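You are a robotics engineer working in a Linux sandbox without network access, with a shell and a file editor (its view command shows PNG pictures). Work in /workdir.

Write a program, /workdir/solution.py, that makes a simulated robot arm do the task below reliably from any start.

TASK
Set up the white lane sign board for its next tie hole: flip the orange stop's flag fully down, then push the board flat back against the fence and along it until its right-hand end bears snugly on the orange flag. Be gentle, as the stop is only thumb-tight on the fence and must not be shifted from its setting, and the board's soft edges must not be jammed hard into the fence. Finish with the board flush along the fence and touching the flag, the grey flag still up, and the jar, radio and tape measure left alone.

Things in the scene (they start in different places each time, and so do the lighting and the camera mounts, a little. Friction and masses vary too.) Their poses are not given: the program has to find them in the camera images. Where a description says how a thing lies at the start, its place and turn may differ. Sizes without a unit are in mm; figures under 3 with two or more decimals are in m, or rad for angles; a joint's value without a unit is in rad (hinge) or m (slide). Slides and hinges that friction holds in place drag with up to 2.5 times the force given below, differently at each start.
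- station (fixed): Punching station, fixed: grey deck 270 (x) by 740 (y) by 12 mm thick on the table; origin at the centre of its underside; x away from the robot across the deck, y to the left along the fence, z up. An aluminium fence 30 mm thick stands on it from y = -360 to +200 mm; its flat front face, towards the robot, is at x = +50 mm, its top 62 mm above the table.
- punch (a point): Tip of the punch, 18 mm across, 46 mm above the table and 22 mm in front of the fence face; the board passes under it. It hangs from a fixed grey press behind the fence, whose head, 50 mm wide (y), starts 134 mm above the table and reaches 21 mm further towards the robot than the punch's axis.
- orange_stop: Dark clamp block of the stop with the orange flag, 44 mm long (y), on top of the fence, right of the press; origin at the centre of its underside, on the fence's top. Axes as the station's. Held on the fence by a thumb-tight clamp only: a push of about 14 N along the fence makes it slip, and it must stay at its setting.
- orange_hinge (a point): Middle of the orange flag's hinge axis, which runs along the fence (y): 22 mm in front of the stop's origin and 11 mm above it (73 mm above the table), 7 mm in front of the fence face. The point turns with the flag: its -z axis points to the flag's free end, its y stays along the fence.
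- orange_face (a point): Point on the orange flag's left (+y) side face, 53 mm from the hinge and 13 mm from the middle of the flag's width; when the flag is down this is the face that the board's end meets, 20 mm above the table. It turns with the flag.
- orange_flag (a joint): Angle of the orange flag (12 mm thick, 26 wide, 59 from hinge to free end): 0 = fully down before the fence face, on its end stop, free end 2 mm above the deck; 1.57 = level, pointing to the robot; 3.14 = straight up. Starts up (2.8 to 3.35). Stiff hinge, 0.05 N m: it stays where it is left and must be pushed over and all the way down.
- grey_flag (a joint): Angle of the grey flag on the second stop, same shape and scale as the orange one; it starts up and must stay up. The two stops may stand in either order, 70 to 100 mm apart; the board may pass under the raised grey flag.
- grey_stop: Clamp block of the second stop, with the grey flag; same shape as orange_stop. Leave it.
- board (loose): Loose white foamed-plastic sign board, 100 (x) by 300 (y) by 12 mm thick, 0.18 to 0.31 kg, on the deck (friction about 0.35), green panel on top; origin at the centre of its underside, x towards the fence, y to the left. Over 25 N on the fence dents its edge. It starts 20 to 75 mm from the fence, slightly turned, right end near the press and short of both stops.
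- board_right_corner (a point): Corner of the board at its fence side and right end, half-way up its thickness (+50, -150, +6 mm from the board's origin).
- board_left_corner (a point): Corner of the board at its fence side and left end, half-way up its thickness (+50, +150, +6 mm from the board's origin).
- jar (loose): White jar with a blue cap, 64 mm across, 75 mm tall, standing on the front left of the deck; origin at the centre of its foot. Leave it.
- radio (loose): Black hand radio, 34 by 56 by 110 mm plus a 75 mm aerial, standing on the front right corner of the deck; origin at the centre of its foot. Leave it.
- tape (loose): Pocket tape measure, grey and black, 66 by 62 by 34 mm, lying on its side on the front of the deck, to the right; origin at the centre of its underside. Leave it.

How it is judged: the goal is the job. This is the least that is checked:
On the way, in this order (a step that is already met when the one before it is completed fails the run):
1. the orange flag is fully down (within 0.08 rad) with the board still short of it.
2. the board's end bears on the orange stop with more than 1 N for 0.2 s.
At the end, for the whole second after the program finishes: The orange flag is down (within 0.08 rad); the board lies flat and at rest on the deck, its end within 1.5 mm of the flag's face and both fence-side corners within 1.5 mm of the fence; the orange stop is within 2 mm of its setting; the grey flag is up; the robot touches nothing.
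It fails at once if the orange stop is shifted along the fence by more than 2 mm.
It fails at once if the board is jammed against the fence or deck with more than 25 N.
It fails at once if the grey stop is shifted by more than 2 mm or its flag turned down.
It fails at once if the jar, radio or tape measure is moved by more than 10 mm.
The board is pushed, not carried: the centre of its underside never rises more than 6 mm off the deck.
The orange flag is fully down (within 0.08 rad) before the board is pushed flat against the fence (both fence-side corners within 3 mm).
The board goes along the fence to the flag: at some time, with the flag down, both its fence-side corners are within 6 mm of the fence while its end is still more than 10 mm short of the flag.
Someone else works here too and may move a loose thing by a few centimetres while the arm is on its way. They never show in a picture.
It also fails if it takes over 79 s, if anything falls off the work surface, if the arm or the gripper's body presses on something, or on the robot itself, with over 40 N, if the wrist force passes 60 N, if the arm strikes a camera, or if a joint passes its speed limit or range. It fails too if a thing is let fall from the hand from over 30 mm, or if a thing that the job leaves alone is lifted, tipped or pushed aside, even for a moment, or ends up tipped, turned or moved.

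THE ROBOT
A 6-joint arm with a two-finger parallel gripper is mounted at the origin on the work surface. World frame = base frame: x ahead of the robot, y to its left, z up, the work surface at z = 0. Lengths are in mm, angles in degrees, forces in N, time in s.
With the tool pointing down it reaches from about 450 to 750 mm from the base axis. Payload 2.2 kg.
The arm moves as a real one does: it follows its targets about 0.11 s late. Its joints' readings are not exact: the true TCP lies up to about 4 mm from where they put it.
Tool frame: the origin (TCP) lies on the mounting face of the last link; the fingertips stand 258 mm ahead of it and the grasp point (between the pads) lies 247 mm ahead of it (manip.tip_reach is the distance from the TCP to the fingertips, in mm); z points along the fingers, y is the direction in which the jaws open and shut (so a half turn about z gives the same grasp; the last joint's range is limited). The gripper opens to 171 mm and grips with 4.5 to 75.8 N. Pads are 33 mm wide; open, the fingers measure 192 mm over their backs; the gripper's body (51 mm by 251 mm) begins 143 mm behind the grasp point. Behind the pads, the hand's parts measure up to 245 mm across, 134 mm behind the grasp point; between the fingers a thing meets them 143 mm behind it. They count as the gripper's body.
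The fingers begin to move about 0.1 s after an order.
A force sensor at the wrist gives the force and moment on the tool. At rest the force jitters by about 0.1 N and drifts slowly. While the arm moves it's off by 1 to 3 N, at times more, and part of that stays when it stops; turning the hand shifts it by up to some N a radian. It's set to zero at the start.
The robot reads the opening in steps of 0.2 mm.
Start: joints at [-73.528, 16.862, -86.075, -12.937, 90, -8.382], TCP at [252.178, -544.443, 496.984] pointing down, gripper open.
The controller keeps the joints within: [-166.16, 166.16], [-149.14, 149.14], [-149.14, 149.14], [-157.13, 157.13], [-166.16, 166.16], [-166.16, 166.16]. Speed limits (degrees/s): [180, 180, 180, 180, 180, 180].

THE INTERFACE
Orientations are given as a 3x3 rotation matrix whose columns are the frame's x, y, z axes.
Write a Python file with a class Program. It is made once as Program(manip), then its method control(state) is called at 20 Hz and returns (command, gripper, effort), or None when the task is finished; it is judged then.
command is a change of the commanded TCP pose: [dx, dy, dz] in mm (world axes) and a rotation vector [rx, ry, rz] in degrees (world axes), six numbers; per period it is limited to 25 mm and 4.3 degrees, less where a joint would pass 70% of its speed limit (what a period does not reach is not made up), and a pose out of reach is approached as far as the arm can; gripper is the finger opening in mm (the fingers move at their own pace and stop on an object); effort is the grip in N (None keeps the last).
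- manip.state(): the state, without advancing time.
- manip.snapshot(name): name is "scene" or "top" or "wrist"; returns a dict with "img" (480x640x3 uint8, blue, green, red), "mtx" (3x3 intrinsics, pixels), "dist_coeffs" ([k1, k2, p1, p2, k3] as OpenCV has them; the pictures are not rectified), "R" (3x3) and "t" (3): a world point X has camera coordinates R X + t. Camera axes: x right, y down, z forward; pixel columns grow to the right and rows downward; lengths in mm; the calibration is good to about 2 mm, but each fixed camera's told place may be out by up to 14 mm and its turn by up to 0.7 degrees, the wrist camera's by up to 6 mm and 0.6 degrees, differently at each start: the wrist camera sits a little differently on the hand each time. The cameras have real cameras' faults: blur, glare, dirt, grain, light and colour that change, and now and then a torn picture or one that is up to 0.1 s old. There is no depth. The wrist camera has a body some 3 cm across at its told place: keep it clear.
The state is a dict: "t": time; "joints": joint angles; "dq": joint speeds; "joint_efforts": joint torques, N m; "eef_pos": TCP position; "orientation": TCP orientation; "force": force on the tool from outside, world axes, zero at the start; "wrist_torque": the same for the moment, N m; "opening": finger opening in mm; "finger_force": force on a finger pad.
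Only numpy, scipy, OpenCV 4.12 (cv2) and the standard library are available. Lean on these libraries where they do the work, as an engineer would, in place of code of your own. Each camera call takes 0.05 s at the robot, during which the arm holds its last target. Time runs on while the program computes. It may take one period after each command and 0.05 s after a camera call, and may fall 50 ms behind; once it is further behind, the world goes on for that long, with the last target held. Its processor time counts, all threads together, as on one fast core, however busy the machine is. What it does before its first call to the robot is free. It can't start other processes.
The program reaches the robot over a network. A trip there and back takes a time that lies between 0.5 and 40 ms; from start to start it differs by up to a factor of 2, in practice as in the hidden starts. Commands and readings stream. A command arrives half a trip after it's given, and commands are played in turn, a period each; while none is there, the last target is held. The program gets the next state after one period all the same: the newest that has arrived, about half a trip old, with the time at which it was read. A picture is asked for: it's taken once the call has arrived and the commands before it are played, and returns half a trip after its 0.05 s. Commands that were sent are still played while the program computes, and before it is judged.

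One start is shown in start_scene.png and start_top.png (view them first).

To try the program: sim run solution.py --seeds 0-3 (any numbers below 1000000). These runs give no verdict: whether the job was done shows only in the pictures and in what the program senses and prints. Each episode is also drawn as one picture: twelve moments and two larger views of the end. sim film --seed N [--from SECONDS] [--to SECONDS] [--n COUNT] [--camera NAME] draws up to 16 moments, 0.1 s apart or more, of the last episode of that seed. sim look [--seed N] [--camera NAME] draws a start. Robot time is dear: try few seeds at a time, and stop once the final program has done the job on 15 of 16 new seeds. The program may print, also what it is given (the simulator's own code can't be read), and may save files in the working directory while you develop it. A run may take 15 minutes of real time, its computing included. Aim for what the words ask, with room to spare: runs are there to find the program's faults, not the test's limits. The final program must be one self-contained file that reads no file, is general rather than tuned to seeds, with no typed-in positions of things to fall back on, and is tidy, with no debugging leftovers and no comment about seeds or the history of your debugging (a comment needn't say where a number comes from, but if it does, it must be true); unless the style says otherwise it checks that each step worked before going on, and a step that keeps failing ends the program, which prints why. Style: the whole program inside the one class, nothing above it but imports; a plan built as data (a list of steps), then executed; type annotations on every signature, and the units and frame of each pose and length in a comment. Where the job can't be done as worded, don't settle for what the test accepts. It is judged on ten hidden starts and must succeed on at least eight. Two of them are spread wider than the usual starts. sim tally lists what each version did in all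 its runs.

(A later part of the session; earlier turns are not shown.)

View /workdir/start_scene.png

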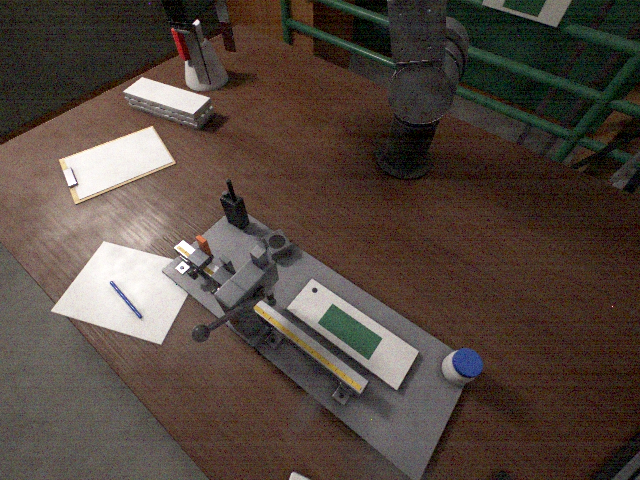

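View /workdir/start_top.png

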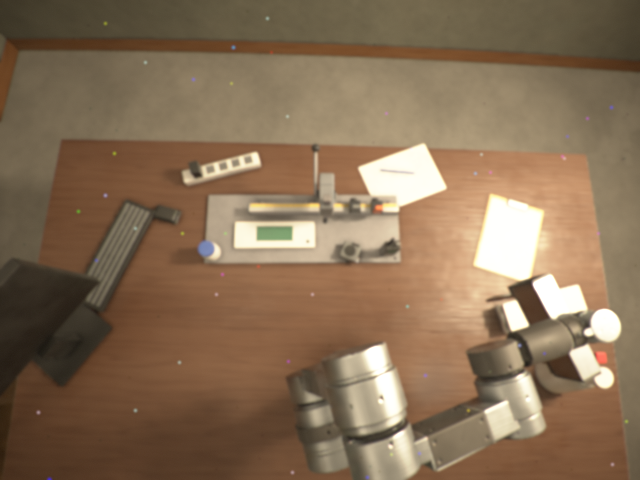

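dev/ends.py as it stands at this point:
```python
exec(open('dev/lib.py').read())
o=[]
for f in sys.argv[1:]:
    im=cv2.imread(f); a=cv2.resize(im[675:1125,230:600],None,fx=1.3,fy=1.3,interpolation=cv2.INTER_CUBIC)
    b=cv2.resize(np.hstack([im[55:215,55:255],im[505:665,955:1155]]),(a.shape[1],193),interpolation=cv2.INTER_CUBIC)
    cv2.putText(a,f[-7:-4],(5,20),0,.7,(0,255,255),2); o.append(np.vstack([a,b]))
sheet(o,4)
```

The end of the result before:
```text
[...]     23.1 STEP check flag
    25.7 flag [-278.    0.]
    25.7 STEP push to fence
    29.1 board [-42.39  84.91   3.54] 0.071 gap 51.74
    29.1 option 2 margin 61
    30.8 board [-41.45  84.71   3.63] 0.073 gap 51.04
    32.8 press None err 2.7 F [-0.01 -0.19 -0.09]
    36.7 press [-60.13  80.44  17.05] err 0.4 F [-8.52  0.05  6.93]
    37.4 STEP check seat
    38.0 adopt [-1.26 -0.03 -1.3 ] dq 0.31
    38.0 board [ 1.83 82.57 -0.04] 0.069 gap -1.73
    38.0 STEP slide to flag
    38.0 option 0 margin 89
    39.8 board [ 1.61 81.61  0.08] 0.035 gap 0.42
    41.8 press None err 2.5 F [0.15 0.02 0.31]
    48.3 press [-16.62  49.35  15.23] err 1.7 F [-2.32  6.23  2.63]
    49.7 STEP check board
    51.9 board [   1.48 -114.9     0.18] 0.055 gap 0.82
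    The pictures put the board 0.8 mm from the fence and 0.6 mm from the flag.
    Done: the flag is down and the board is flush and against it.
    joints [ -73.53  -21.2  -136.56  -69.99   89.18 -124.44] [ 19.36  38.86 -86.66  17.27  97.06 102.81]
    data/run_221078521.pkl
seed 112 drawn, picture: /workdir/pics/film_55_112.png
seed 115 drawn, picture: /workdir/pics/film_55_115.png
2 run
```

```bash
cd /workdir; python3 - <<'E'
exec(open('dev/lib.py').read())
import importlib.util as u
sp=u.spec_from_file_location('old','dev/fb.py'); old=u.module_from_spec(sp); sp.loader.exec_module(old)
D,P,V,I=load('data/run_221078521.pkl'); vs=[V[i] for i in (0,2,4,5,6,7)]; print([v.camera for v in vs])
O=old.Base(M()); rng=np.random.default_rng(0); a=[];b=[]
for k in range(14):
    d=rng.uniform(-1,1,3)*[6,8,1.2]
    O.camera_error={n:np.zeros(7) for n in P.camera_error}; O.station=np.r_[504+d[0],d[1],0,3.2+d[2]]; O.fit_deck(vs); a.append(O.station[2])
    P.camera_error={n:np.zeros(7) for n in P.camera_error}; P.station=np.r_[504,0,3.2]+d; P.fit_deck(vs); b.append(P.station)
print('old z',np.array(a)); print('new spread',np.ptp(b,axis=0))
E
sim film --seed 112 --from 12.5 --to 25 --n 12 --camera scene
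```

View /workdir/pics/film_55_112.png

```text
['scene', 'wrist', 'wrist', 'wrist', 'wrist', 'wrist']
old z [-0.43 -0.39 -0.45 -0.47 -0.44 -0.36 -0.39 -0.43 -0.43 -0.46 -0.45 -0.41 -0.43 -0.44]
new spread [0.03 0.02 0.  ]
picture: /workdir/pics/part_6_112.png
```

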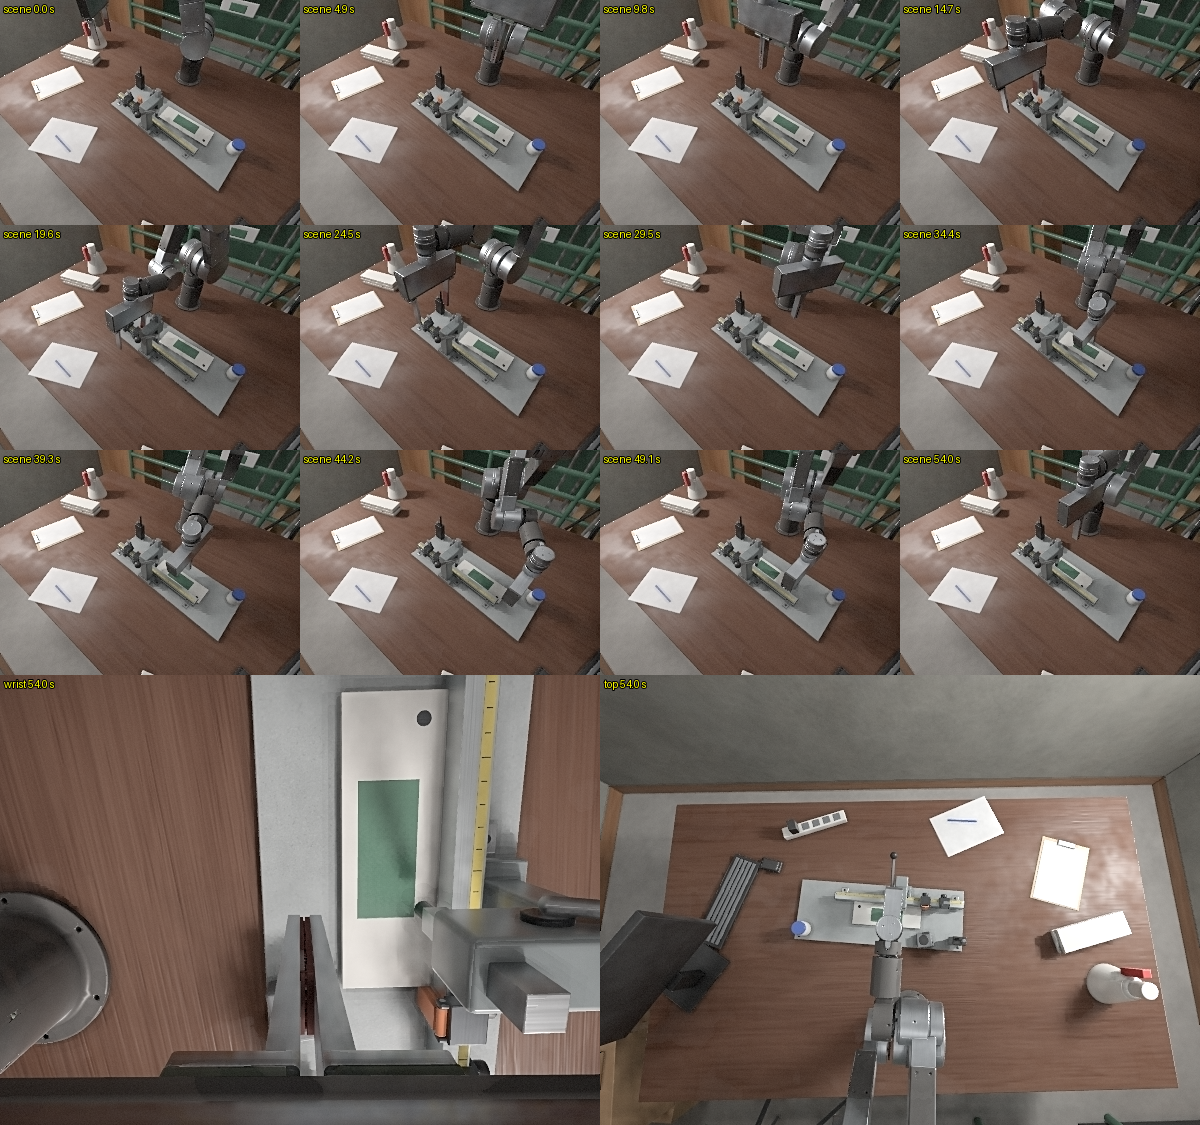

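```bash
cd /workdir; python3 - <<'E'
exec(open('dev/lib.py').read())
import importlib.util as u
sp=u.spec_from_file_location('old','dev/fb.py'); old=u.module_from_spec(sp); sp.loader.exec_module(old)
D,P,V,I=load('data/run_221078521.pkl'); vs=[V[i] for i in (0,2,4,5,6,7)]
O=old.Base(M()); ls=old.least_squares
def spy(*a,**k):
    r=ls(*a,**k); print('   z %.1f camz %.1f cost %.1f nfev %d'%(r.x[2],r.x[6],r.cost,r.nfev),end=''); return r
old.least_squares=spy
for st in ([506,-2,0,4],[506,-8,0,4],[500,-2,0,2],[512,4,0,4],[504,0,-10,3.2]):
    O.camera_error={n:np.zeros(7) for n in P.camera_error}; O.station=np.array(st,float); O.fit_deck(vs); print()
print('cauchy rounds only, from z=-10'); 
old.least_squares=lambda *a,**k: spy(*a,**{**k,'loss':'cauchy','f_scale':.5})
O.camera_error={n:e.copy() for n,e in D['err'].items()}; O.camera_error['wrist'][2]-=10;O.camera_error['scene'][2]-=8; O.station=np.array([504,0,-10,3.24]); O.fit_deck(vs)
E
```

```text
   z -0.3 camz 7.9 cost 1801.2 nfev 9   z -1.4 camz 8.0 cost 659.9 nfev 4   z -1.1 camz 9.0 cost 108.3 nfev 4   z -0.4 camz 9.6 cost 33.1 nfev 6
   z -0.8 camz 6.9 cost 1921.5 nfev 10   z -1.5 camz 8.1 cost 650.0 nfev 4   z -1.1 camz 9.0 cost 108.3 nfev 4   z -0.4 camz 9.6 cost 33.0 nfev 5
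   z -1.3 camz 5.7 cost 2340.8 nfev 10   z -1.4 camz 8.1 cost 652.3 nfev 4   z -1.1 camz 9.0 cost 108.5 nfev 4   z -0.4 camz 9.6 cost 32.3 nfev 4
   z -0.1 camz 3.1 cost 1507.3 nfev 11   z -1.5 camz 7.9 cost 640.8 nfev 6   z -1.1 camz 9.0 cost 107.5 nfev 4   z -0.4 camz 9.6 cost 32.9 nfev 4
   z -1.6 camz 6.7 cost 2200.5 nfev 11   z -1.4 camz 8.2 cost 669.0 nfev 4   z -1.1 camz 9.0 cost 108.6 nfev 4   z -0.4 camz 9.6 cost 32.6 nfev 6
cauchy rounds only, from z=-10
   z -10.0 camz 0.0 cost 184.0 nfev 19   z -9.8 camz 0.6 cost 75.9 nfev 16   z -9.5 camz 0.9 cost 51.2 nfev 3   z -9.6 camz 0.8 cost 31.7 nfev 3
```

```bash
cd /workdir; sim run solution.py --seeds 200-203 | grep -v "printed:"; sim run solution.py --seeds 204-207 | grep -v "printed:"
```

```text
seed 200: ran (50.64 s, 1.79 s of it while the program computed)
  peaks (forces smoothed over 0.04 s; joint_speed as a share of its limit): {'wrist_N': 12.46, 'joint_speed': 0.47}
    The pictures put the board 0.0 mm from the fence and -0.1 mm from the flag.
    Done: the flag is down and the board is flush and against it.
seed 201: ran (50.74 s, 1.88 s of it while the program computed)
  peaks (forces smoothed over 0.04 s; joint_speed as a share of its limit): {'wrist_N': 12.71, 'joint_speed': 0.44}
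    The pictures put the board 0.1 mm from the fence and 1.5 mm from the flag.
    Done: the flag is down and the board is flush and against it.
seed 202: ran (52.24 s, 1.52 s of it while the program computed)
  peaks (forces smoothed over 0.04 s; joint_speed as a share of its limit): {'wrist_N': 9.77, 'joint_speed': 0.51}
    The pictures put the board 0.2 mm from the fence and -0.3 mm from the flag.
    Done: the flag is down and the board is flush and against it.
seed 203: ran (50.28 s, 1.48 s of it while the program computed)
  peaks (forces smoothed over 0.04 s; joint_speed as a share of its limit): {'wrist_N': 13.24, 'joint_speed': 0.47}
    The pictures put the board 0.2 mm from the fence and 0.2 mm from the flag.
    Done: the flag is down and the board is flush and against it.
seed 200 drawn, picture: /workdir/pics/film_59_200.png
seed 201 drawn, picture: /workdir/pics/film_59_201.png
seed 202 drawn, picture: /workdir/pics/film_59_202.png
seed 203 drawn, picture: /workdir/pics/film_59_203.png
4 run
seed 204: ran (50.8 s, 2.13 s of it while the program computed)
  peaks (forces smoothed over 0.04 s; joint_speed as a share of its limit): {'wrist_N': 12.02, 'joint_speed': 0.47}
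    The pictures put the board 0.2 mm from the fence and 2.7 mm from the flag.
    Done: the flag is down and the board is flush and against it.
seed 205: ran (50.29 s, 1.9 s of it while the program computed)
  peaks (forces smoothed over 0.04 s; joint_speed as a share of its limit): {'wrist_N': 12.56, 'joint_speed': 0.46}
    The pictures put the board -0.3 mm from the fence and 0.1 mm from the flag.
    Done: the flag is down and the board is flush and against it.
seed 206: ran (52.42 s, 1.77 s of it while the program computed)
  peaks (forces smoothed over 0.04 s; joint_speed as a share of its limit): {'wrist_N': 10.73, 'joint_speed': 0.51}
    The pictures put the board 0.8 mm from the fence and 2.4 mm from the flag.
    Done: the flag is down and the board is flush and against it.
seed 207: ran (52.96 s, 2.12 s of it while the program computed)
  peaks (forces smoothed over 0.04 s; joint_speed as a share of its limit): {'wrist_N': 10.45, 'joint_speed': 0.49}
    The pictures put the board 0.7 mm from the fence and 1.0 mm from the flag.
    Done: the flag is down and the board is flush and against it.
seed 204 drawn, picture: /workdir/pics/film_63_204.png
seed 205 drawn, picture: /workdir/pics/film_63_205.png
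seed 206 drawn, picture: /workdir/pics/film_63_206.png
seed 207 drawn, picture: /workdir/pics/film_63_207.png
4 run
```

```bash
cd /workdir; sim run solution.py --seeds 208-211 | grep -v -e "printed:" -e drawn; sim run solution.py --seeds 212-215 | grep -v -e "printed:" -e drawn; python3 dev/ends.py $(ls pics/film_*_20[0-7].png); cp pics/show.png pics/e1.png; python3 dev/ends.py $(ls pics/film_*_20[89].png pics/film_*_21[0-5].png); cp pics/show.png pics/e2.png
```

View /workdir/pics/e1.png

View /workdir/pics/e2.png

```text
seed 208: ran (52.78 s, 1.05 s of it while the program computed)
  peaks (forces smoothed over 0.04 s; joint_speed as a share of its limit): {'wrist_N': 10.95, 'joint_speed': 0.51}
    The pictures put the board 0.6 mm from the fence and 1.8 mm from the flag.
    Done: the flag is down and the board is flush and against it.
seed 209: ran (64.1 s, 1.36 s of it while the program computed)
  peaks (forces smoothed over 0.04 s; joint_speed as a share of its limit): {'wrist_N': 11.0, 'joint_speed': 0.49}
    Step 'slide to flag' failed: the board is 10.2 mm off the fence.
    Step 'slide to flag' failed: the board is 10.2 mm off the fence.
    Step 'slide to flag' failed: the board is 10.0 mm off the fence.
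    Stopped: 'slide to flag' failed 3 times.
seed 210: ran (52.17 s, 1.01 s of it while the program computed)
  peaks (forces smoothed over 0.04 s; joint_speed as a share of its limit): {'wrist_N': 11.6, 'joint_speed': 0.5}
    The pictures put the board 1.3 mm from the fence and 1.4 mm from the flag.
    Done: the flag is down and the board is flush and against it.
seed 211: ran (50.71 s, 1.19 s of it while the program computed)
  peaks (forces smoothed over 0.04 s; joint_speed as a share of its limit): {'wrist_N': 12.61, 'joint_speed': 0.45}
    The pictures put the board -0.2 mm from the fence and 0.4 mm from the flag.
    Done: the flag is down and the board is flush and against it.
4 run
seed 212: ran (52.48 s, 0.98 s of it while the program computed)
  peaks (forces smoothed over 0.04 s; joint_speed as a share of its limit): {'wrist_N': 10.21, 'joint_speed': 0.5}
    The pictures put the board 0.4 mm from the fence and 1.5 mm from the flag.
    Done: the flag is down and the board is flush and against it.
seed 213: ran (50.43 s, 0.85 s of it while the program computed)
  peaks (forces smoothed over 0.04 s; joint_speed as a share of its limit): {'wrist_N': 11.1, 'joint_speed': 0.46}
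    The pictures put the board 0.3 mm from the fence and 0.3 mm from the flag.
    Done: the flag is down and the board is flush and against it.
seed 214: ran (51.96 s, 1.17 s of it while the program computed)
  peaks (forces smoothed over 0.04 s; joint_speed as a share of its limit): {'wrist_N': 12.2, 'joint_speed': 0.52}
    The pictures put the board 0.7 mm from the fence and -2.0 mm from the flag.
    Done: the flag is down and the board is flush and against it.
seed 215: ran (49.1 s, 1.08 s of it while the program computed)
  peaks (forces smoothed over 0.04 s; joint_speed as a share of its limit): {'wrist_N': 12.3, 'joint_speed': 0.37}
    The pictures put the board 0.9 mm from the fence and -1.1 mm from the flag.
    Done: the flag is down and the board is flush and against it.
4 run
```

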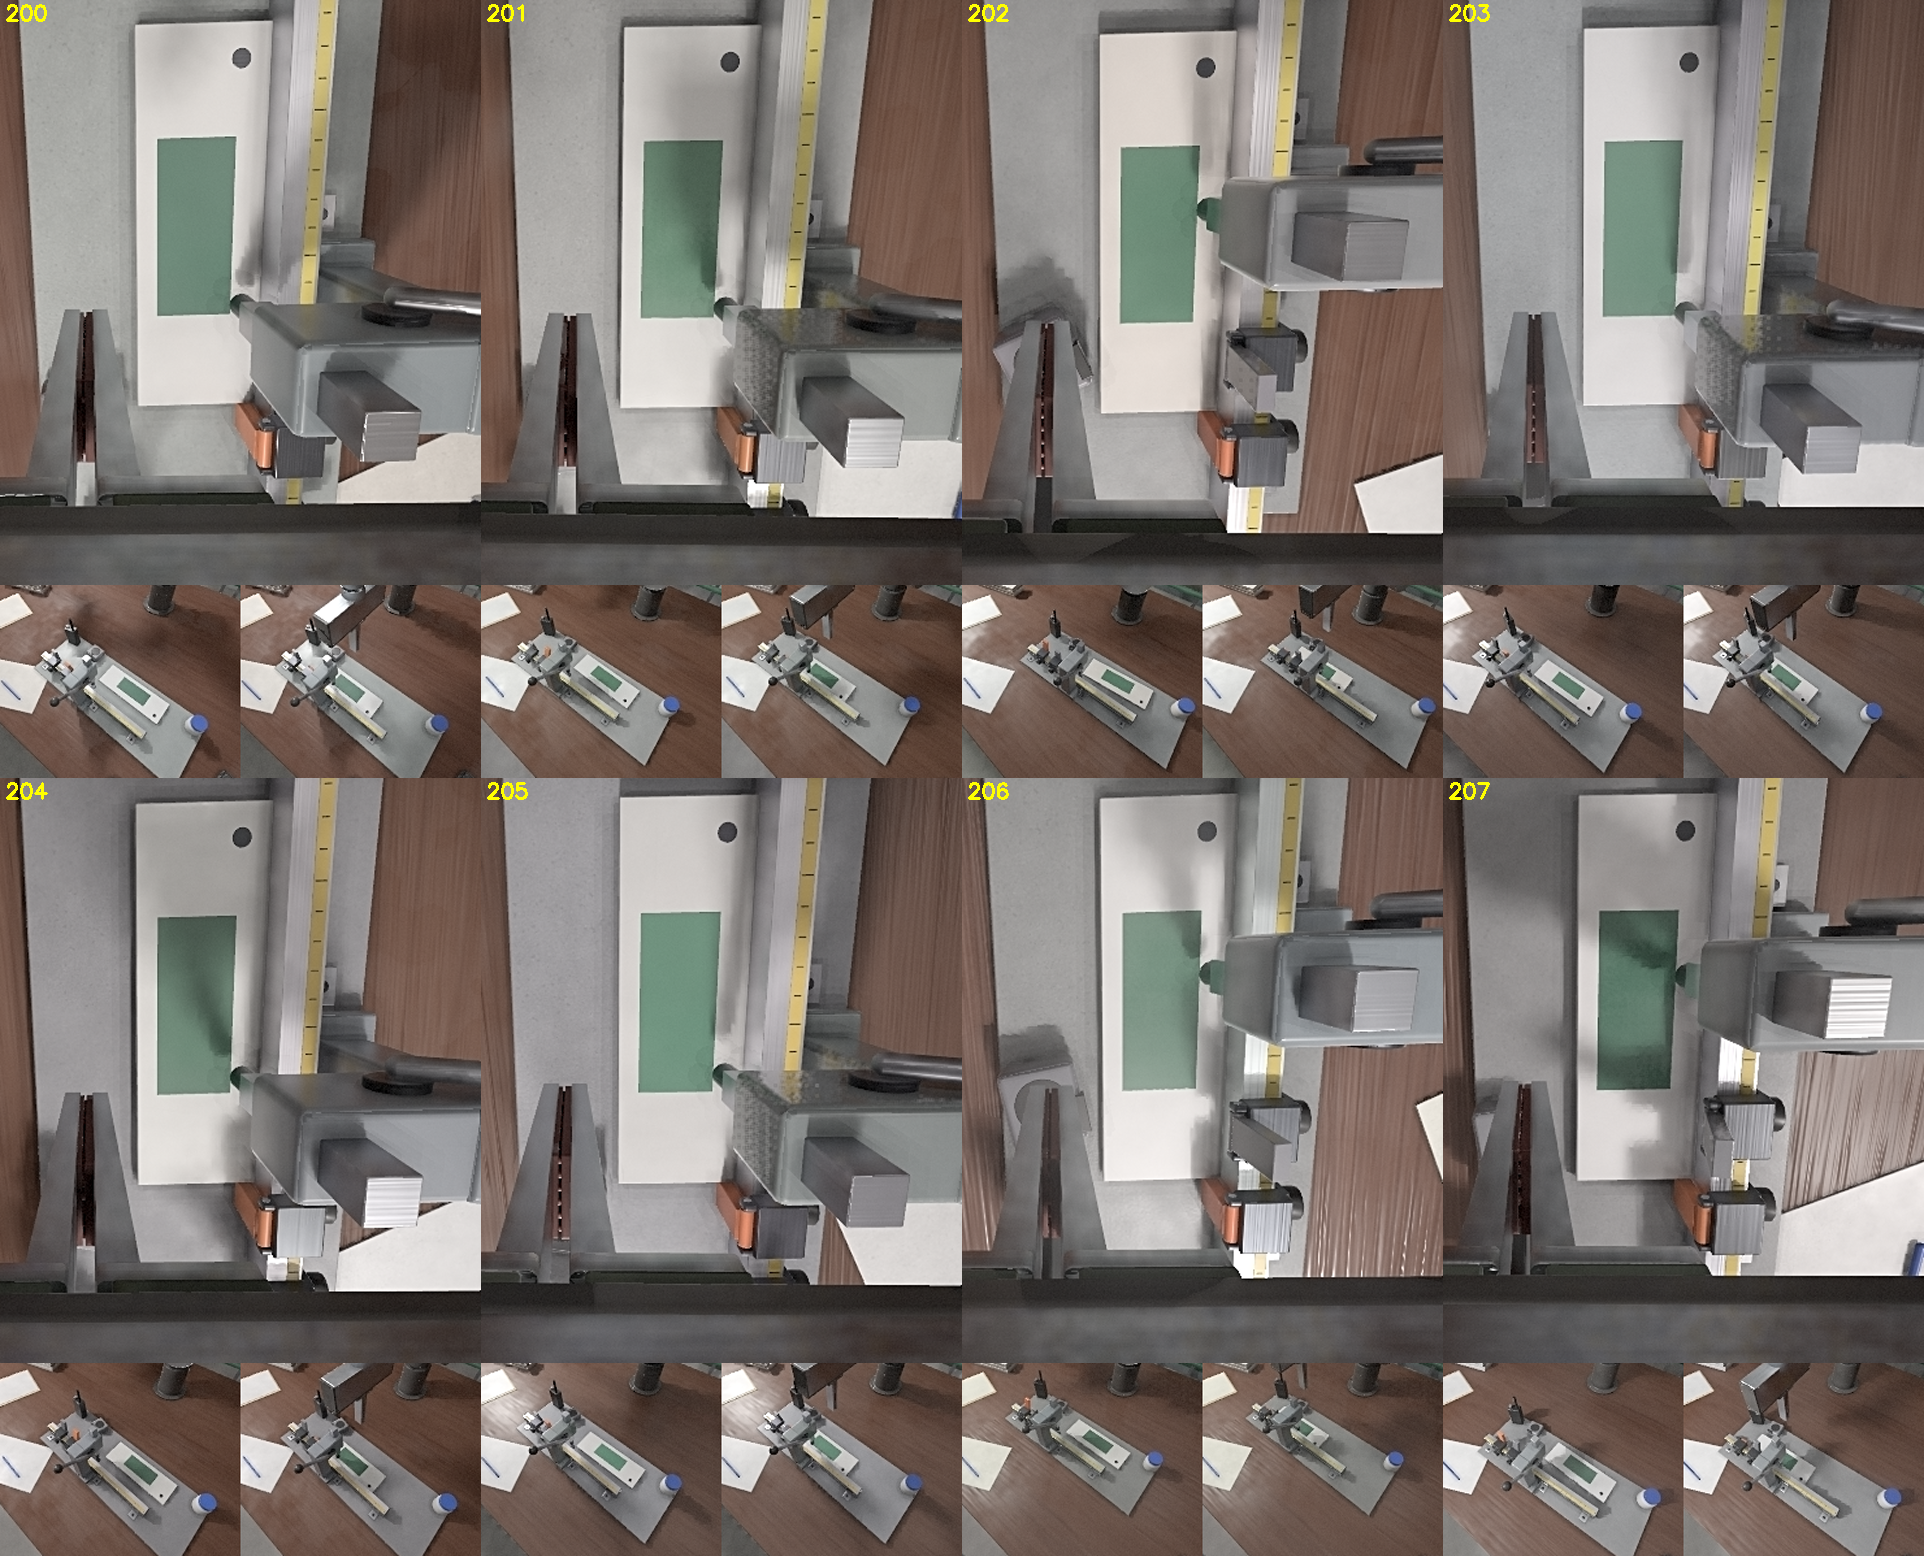

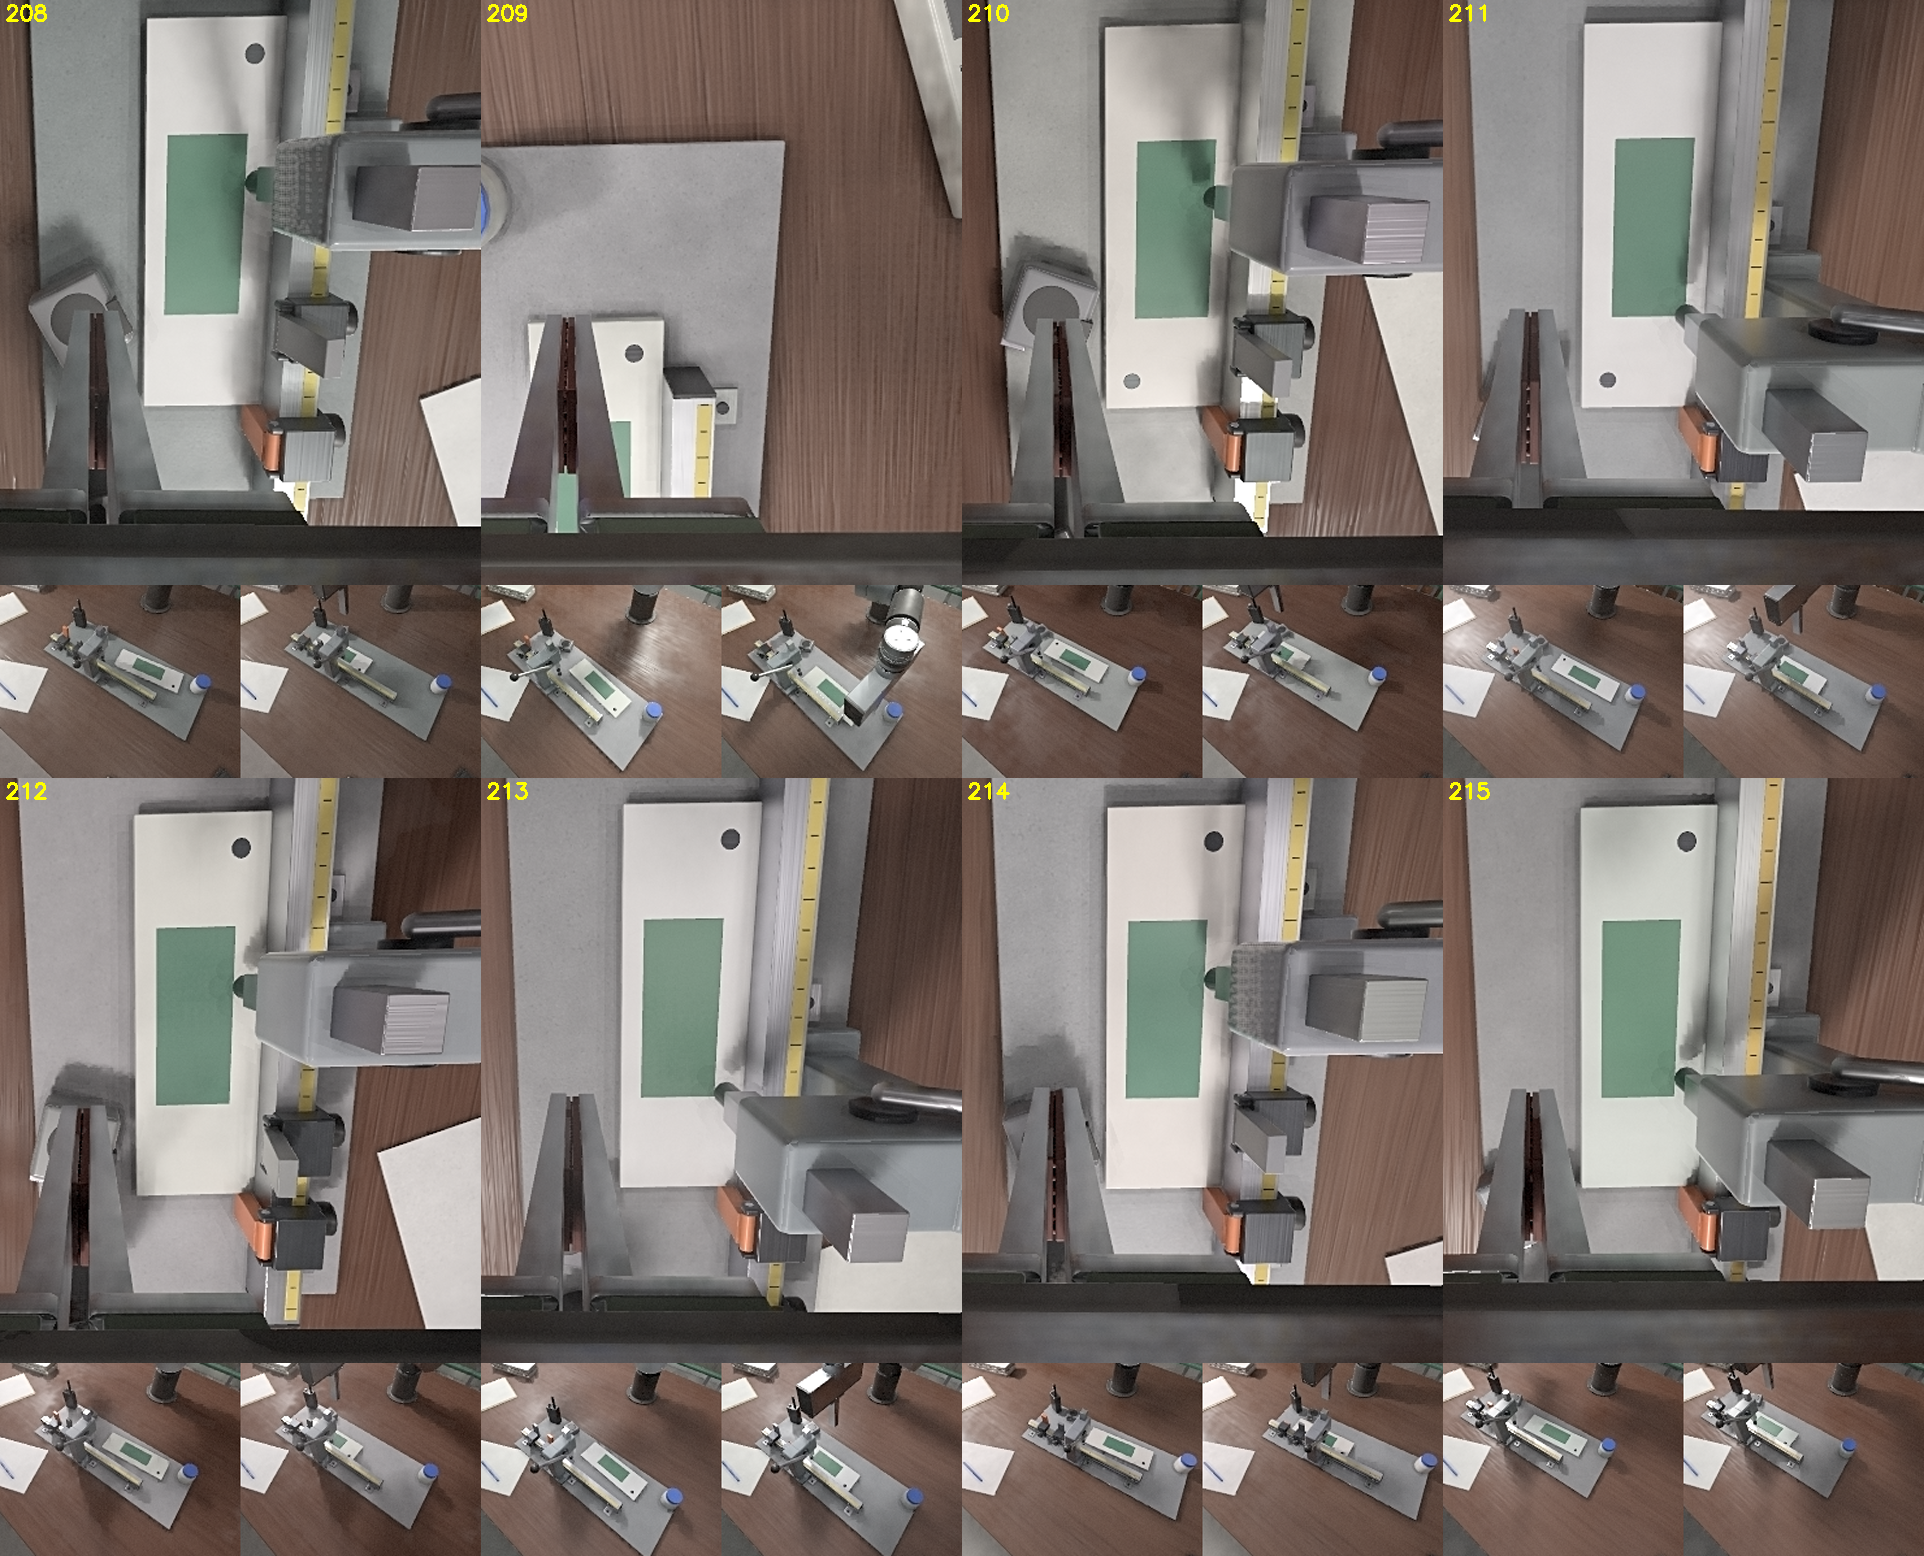

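```bash
cd /workdir; python3 - <<'E'
exec(open('dev/lib.py').read())
o=[]
for s in (204,206,208,210):
    im=cv2.imread(glob.glob(f'pics/film_*_{s}.png')[0])
    a=np.vstack([im[680:740,370:490],im[950:1050,370:490]]); a=cv2.resize(a,None,fx=4,fy=4,interpolation=cv2.INTER_CUBIC); cv2.putText(a,str(s),(5,25),0,.8,(0,0,255),2); o.append(a)
sheet(o,4)
E
sim tally; grep -n -i -e seed -e debug solution.py; cp $(ls pics/film_*_209.png) pics/f209.png
```

View /workdir/pics/show.png

View /workdir/pics/f209.png

```text
versions 1-2: 2 runs
version 3, dev/t.py: 1 runs, on seeds 0; peak wrist force 10 N, highest fall 0 mm, largest shift of a thing to be left alone 0 mm
version 4, dev/t.py: 2 runs, on seeds 0-1; peak wrist force 10 N, highest fall 0 mm, largest shift of a thing to be left alone 0 mm
version 5, dev/p2.py: 20 runs, on seeds 2-21; peak wrist force 0 N, highest fall 0 mm, largest shift of a thing to be left alone 0 mm
version 6, dev/t.py: 3 runs, on seeds 1-3; peak wrist force 12 N, highest fall 0 mm, largest shift of a thing to be left alone 0 mm
version 7, dev/t.py: 4 runs, on seeds 8-9,11,13; peak wrist force 11 N, highest fall 0 mm, largest shift of a thing to be left alone 0 mm
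version 8, dev/fa.py: 1 runs, on seeds 4; peak wrist force 11 N, highest fall 0 mm, largest shift of a thing to be left alone 0 mm
version 9, dev/fb.py: 1 runs, on seeds 7; peak wrist force 11 N, highest fall 0 mm, largest shift of a thing to be left alone 0 mm
version 10, dev/fb.py: 1 runs, on seeds 7; peak wrist force 11 N, highest fall 0 mm, largest shift of a thing to be left alone 0 mm
version 11, solution.py: 16 runs, on seeds 100-115; peak wrist force 63 N, highest fall 0 mm, largest shift of a thing to be left alone 0 mm
version 12, dev/t.py: 2 runs, on seeds 112,115; peak wrist force 11 N, highest fall 0 mm, largest shift of a thing to be left alone 0 mm
version 13, dev/t.py: 2 runs, on seeds 112,115; peak wrist force 16 N, highest fall 0 mm, largest shift of a thing to be left alone 0 mm
version 14, solution.py as it stands: 16 runs, on seeds 200-215; peak wrist force 13 N, highest fall 0 mm, largest shift of a thing to be left alone 0 mm
```

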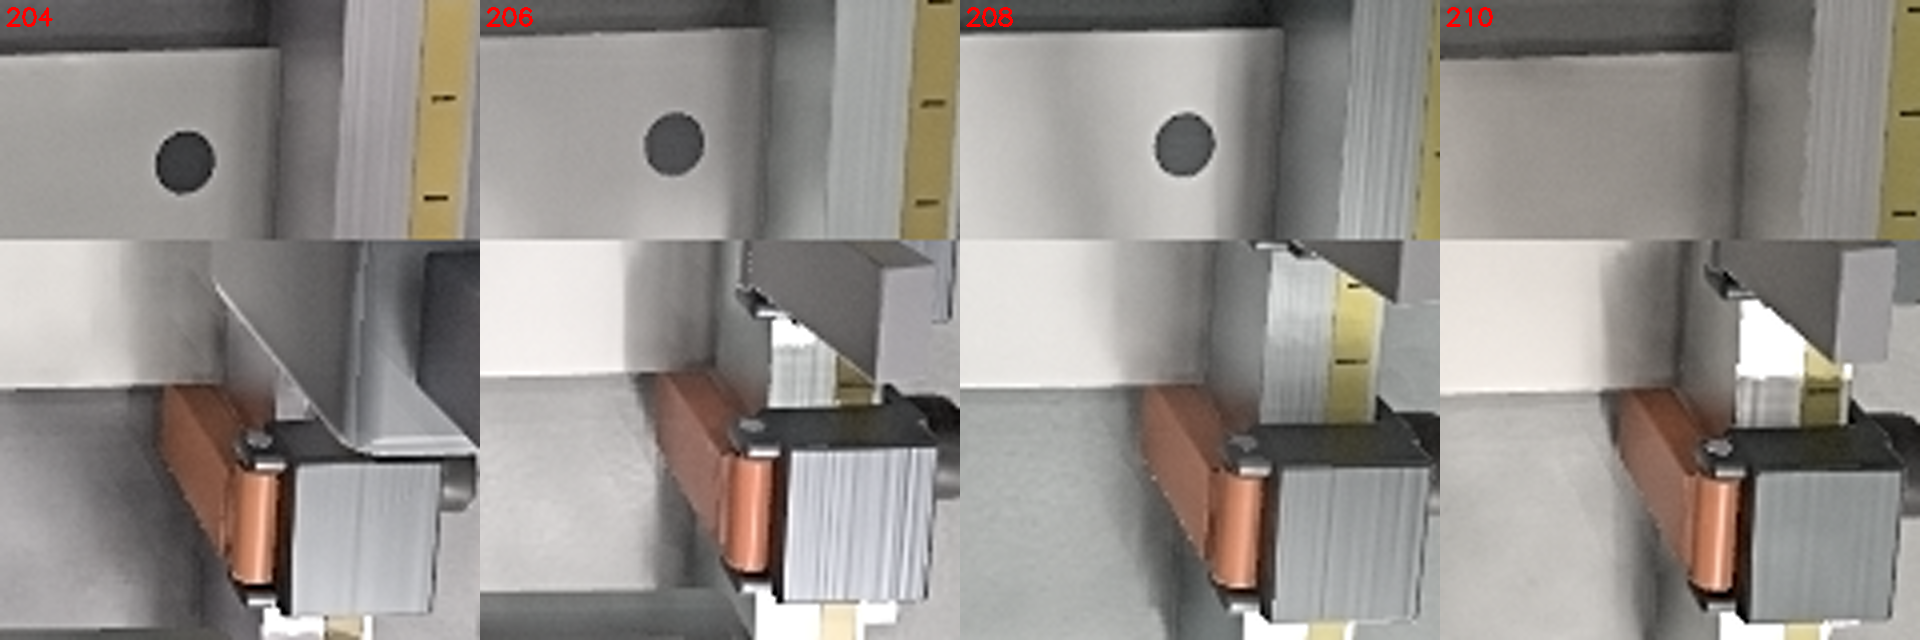

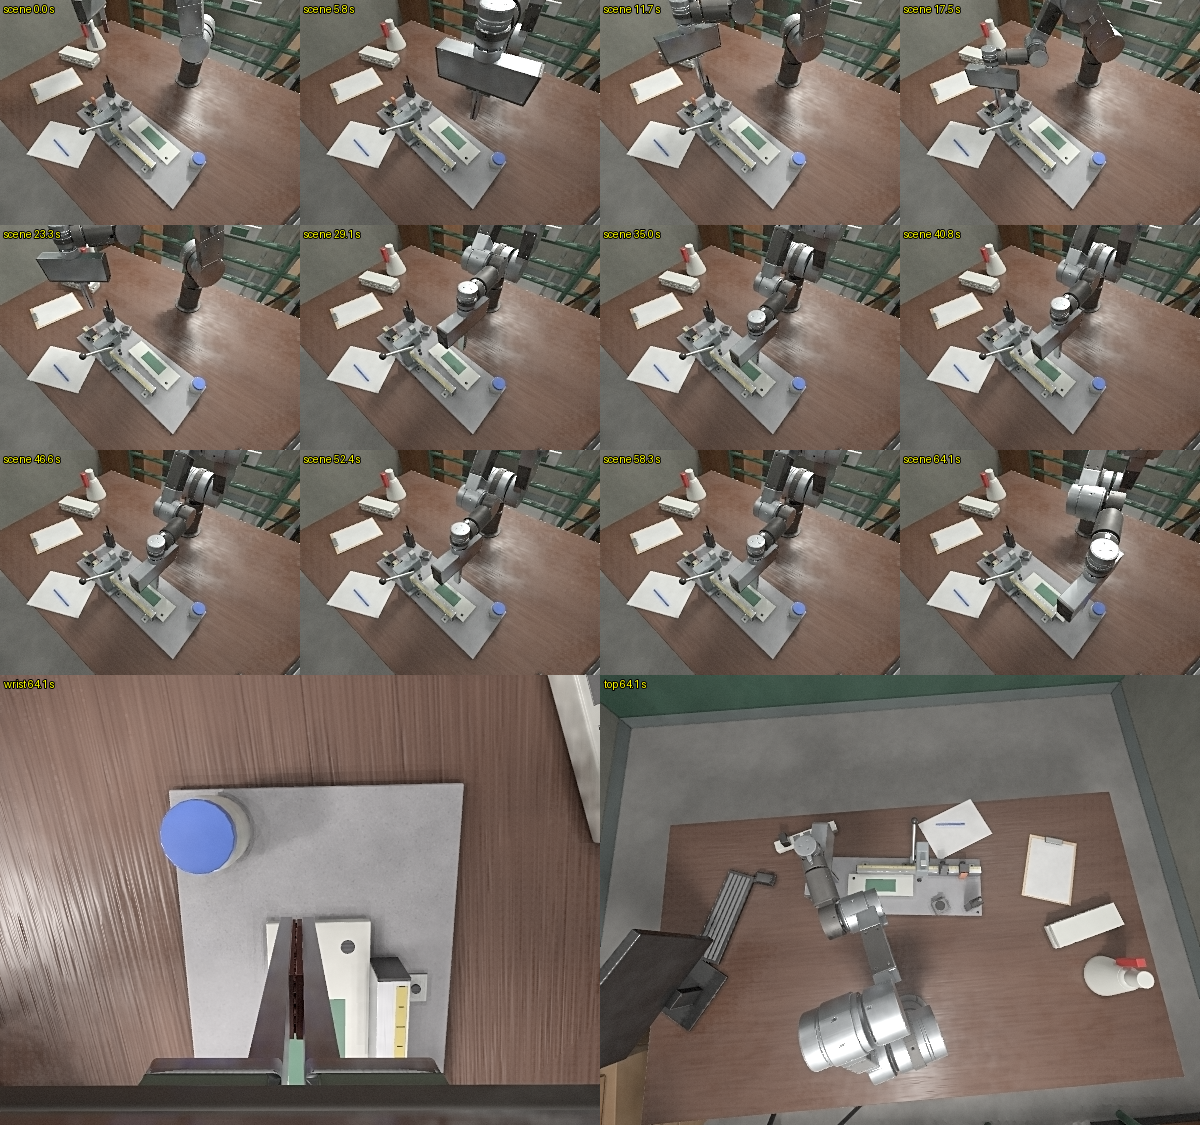

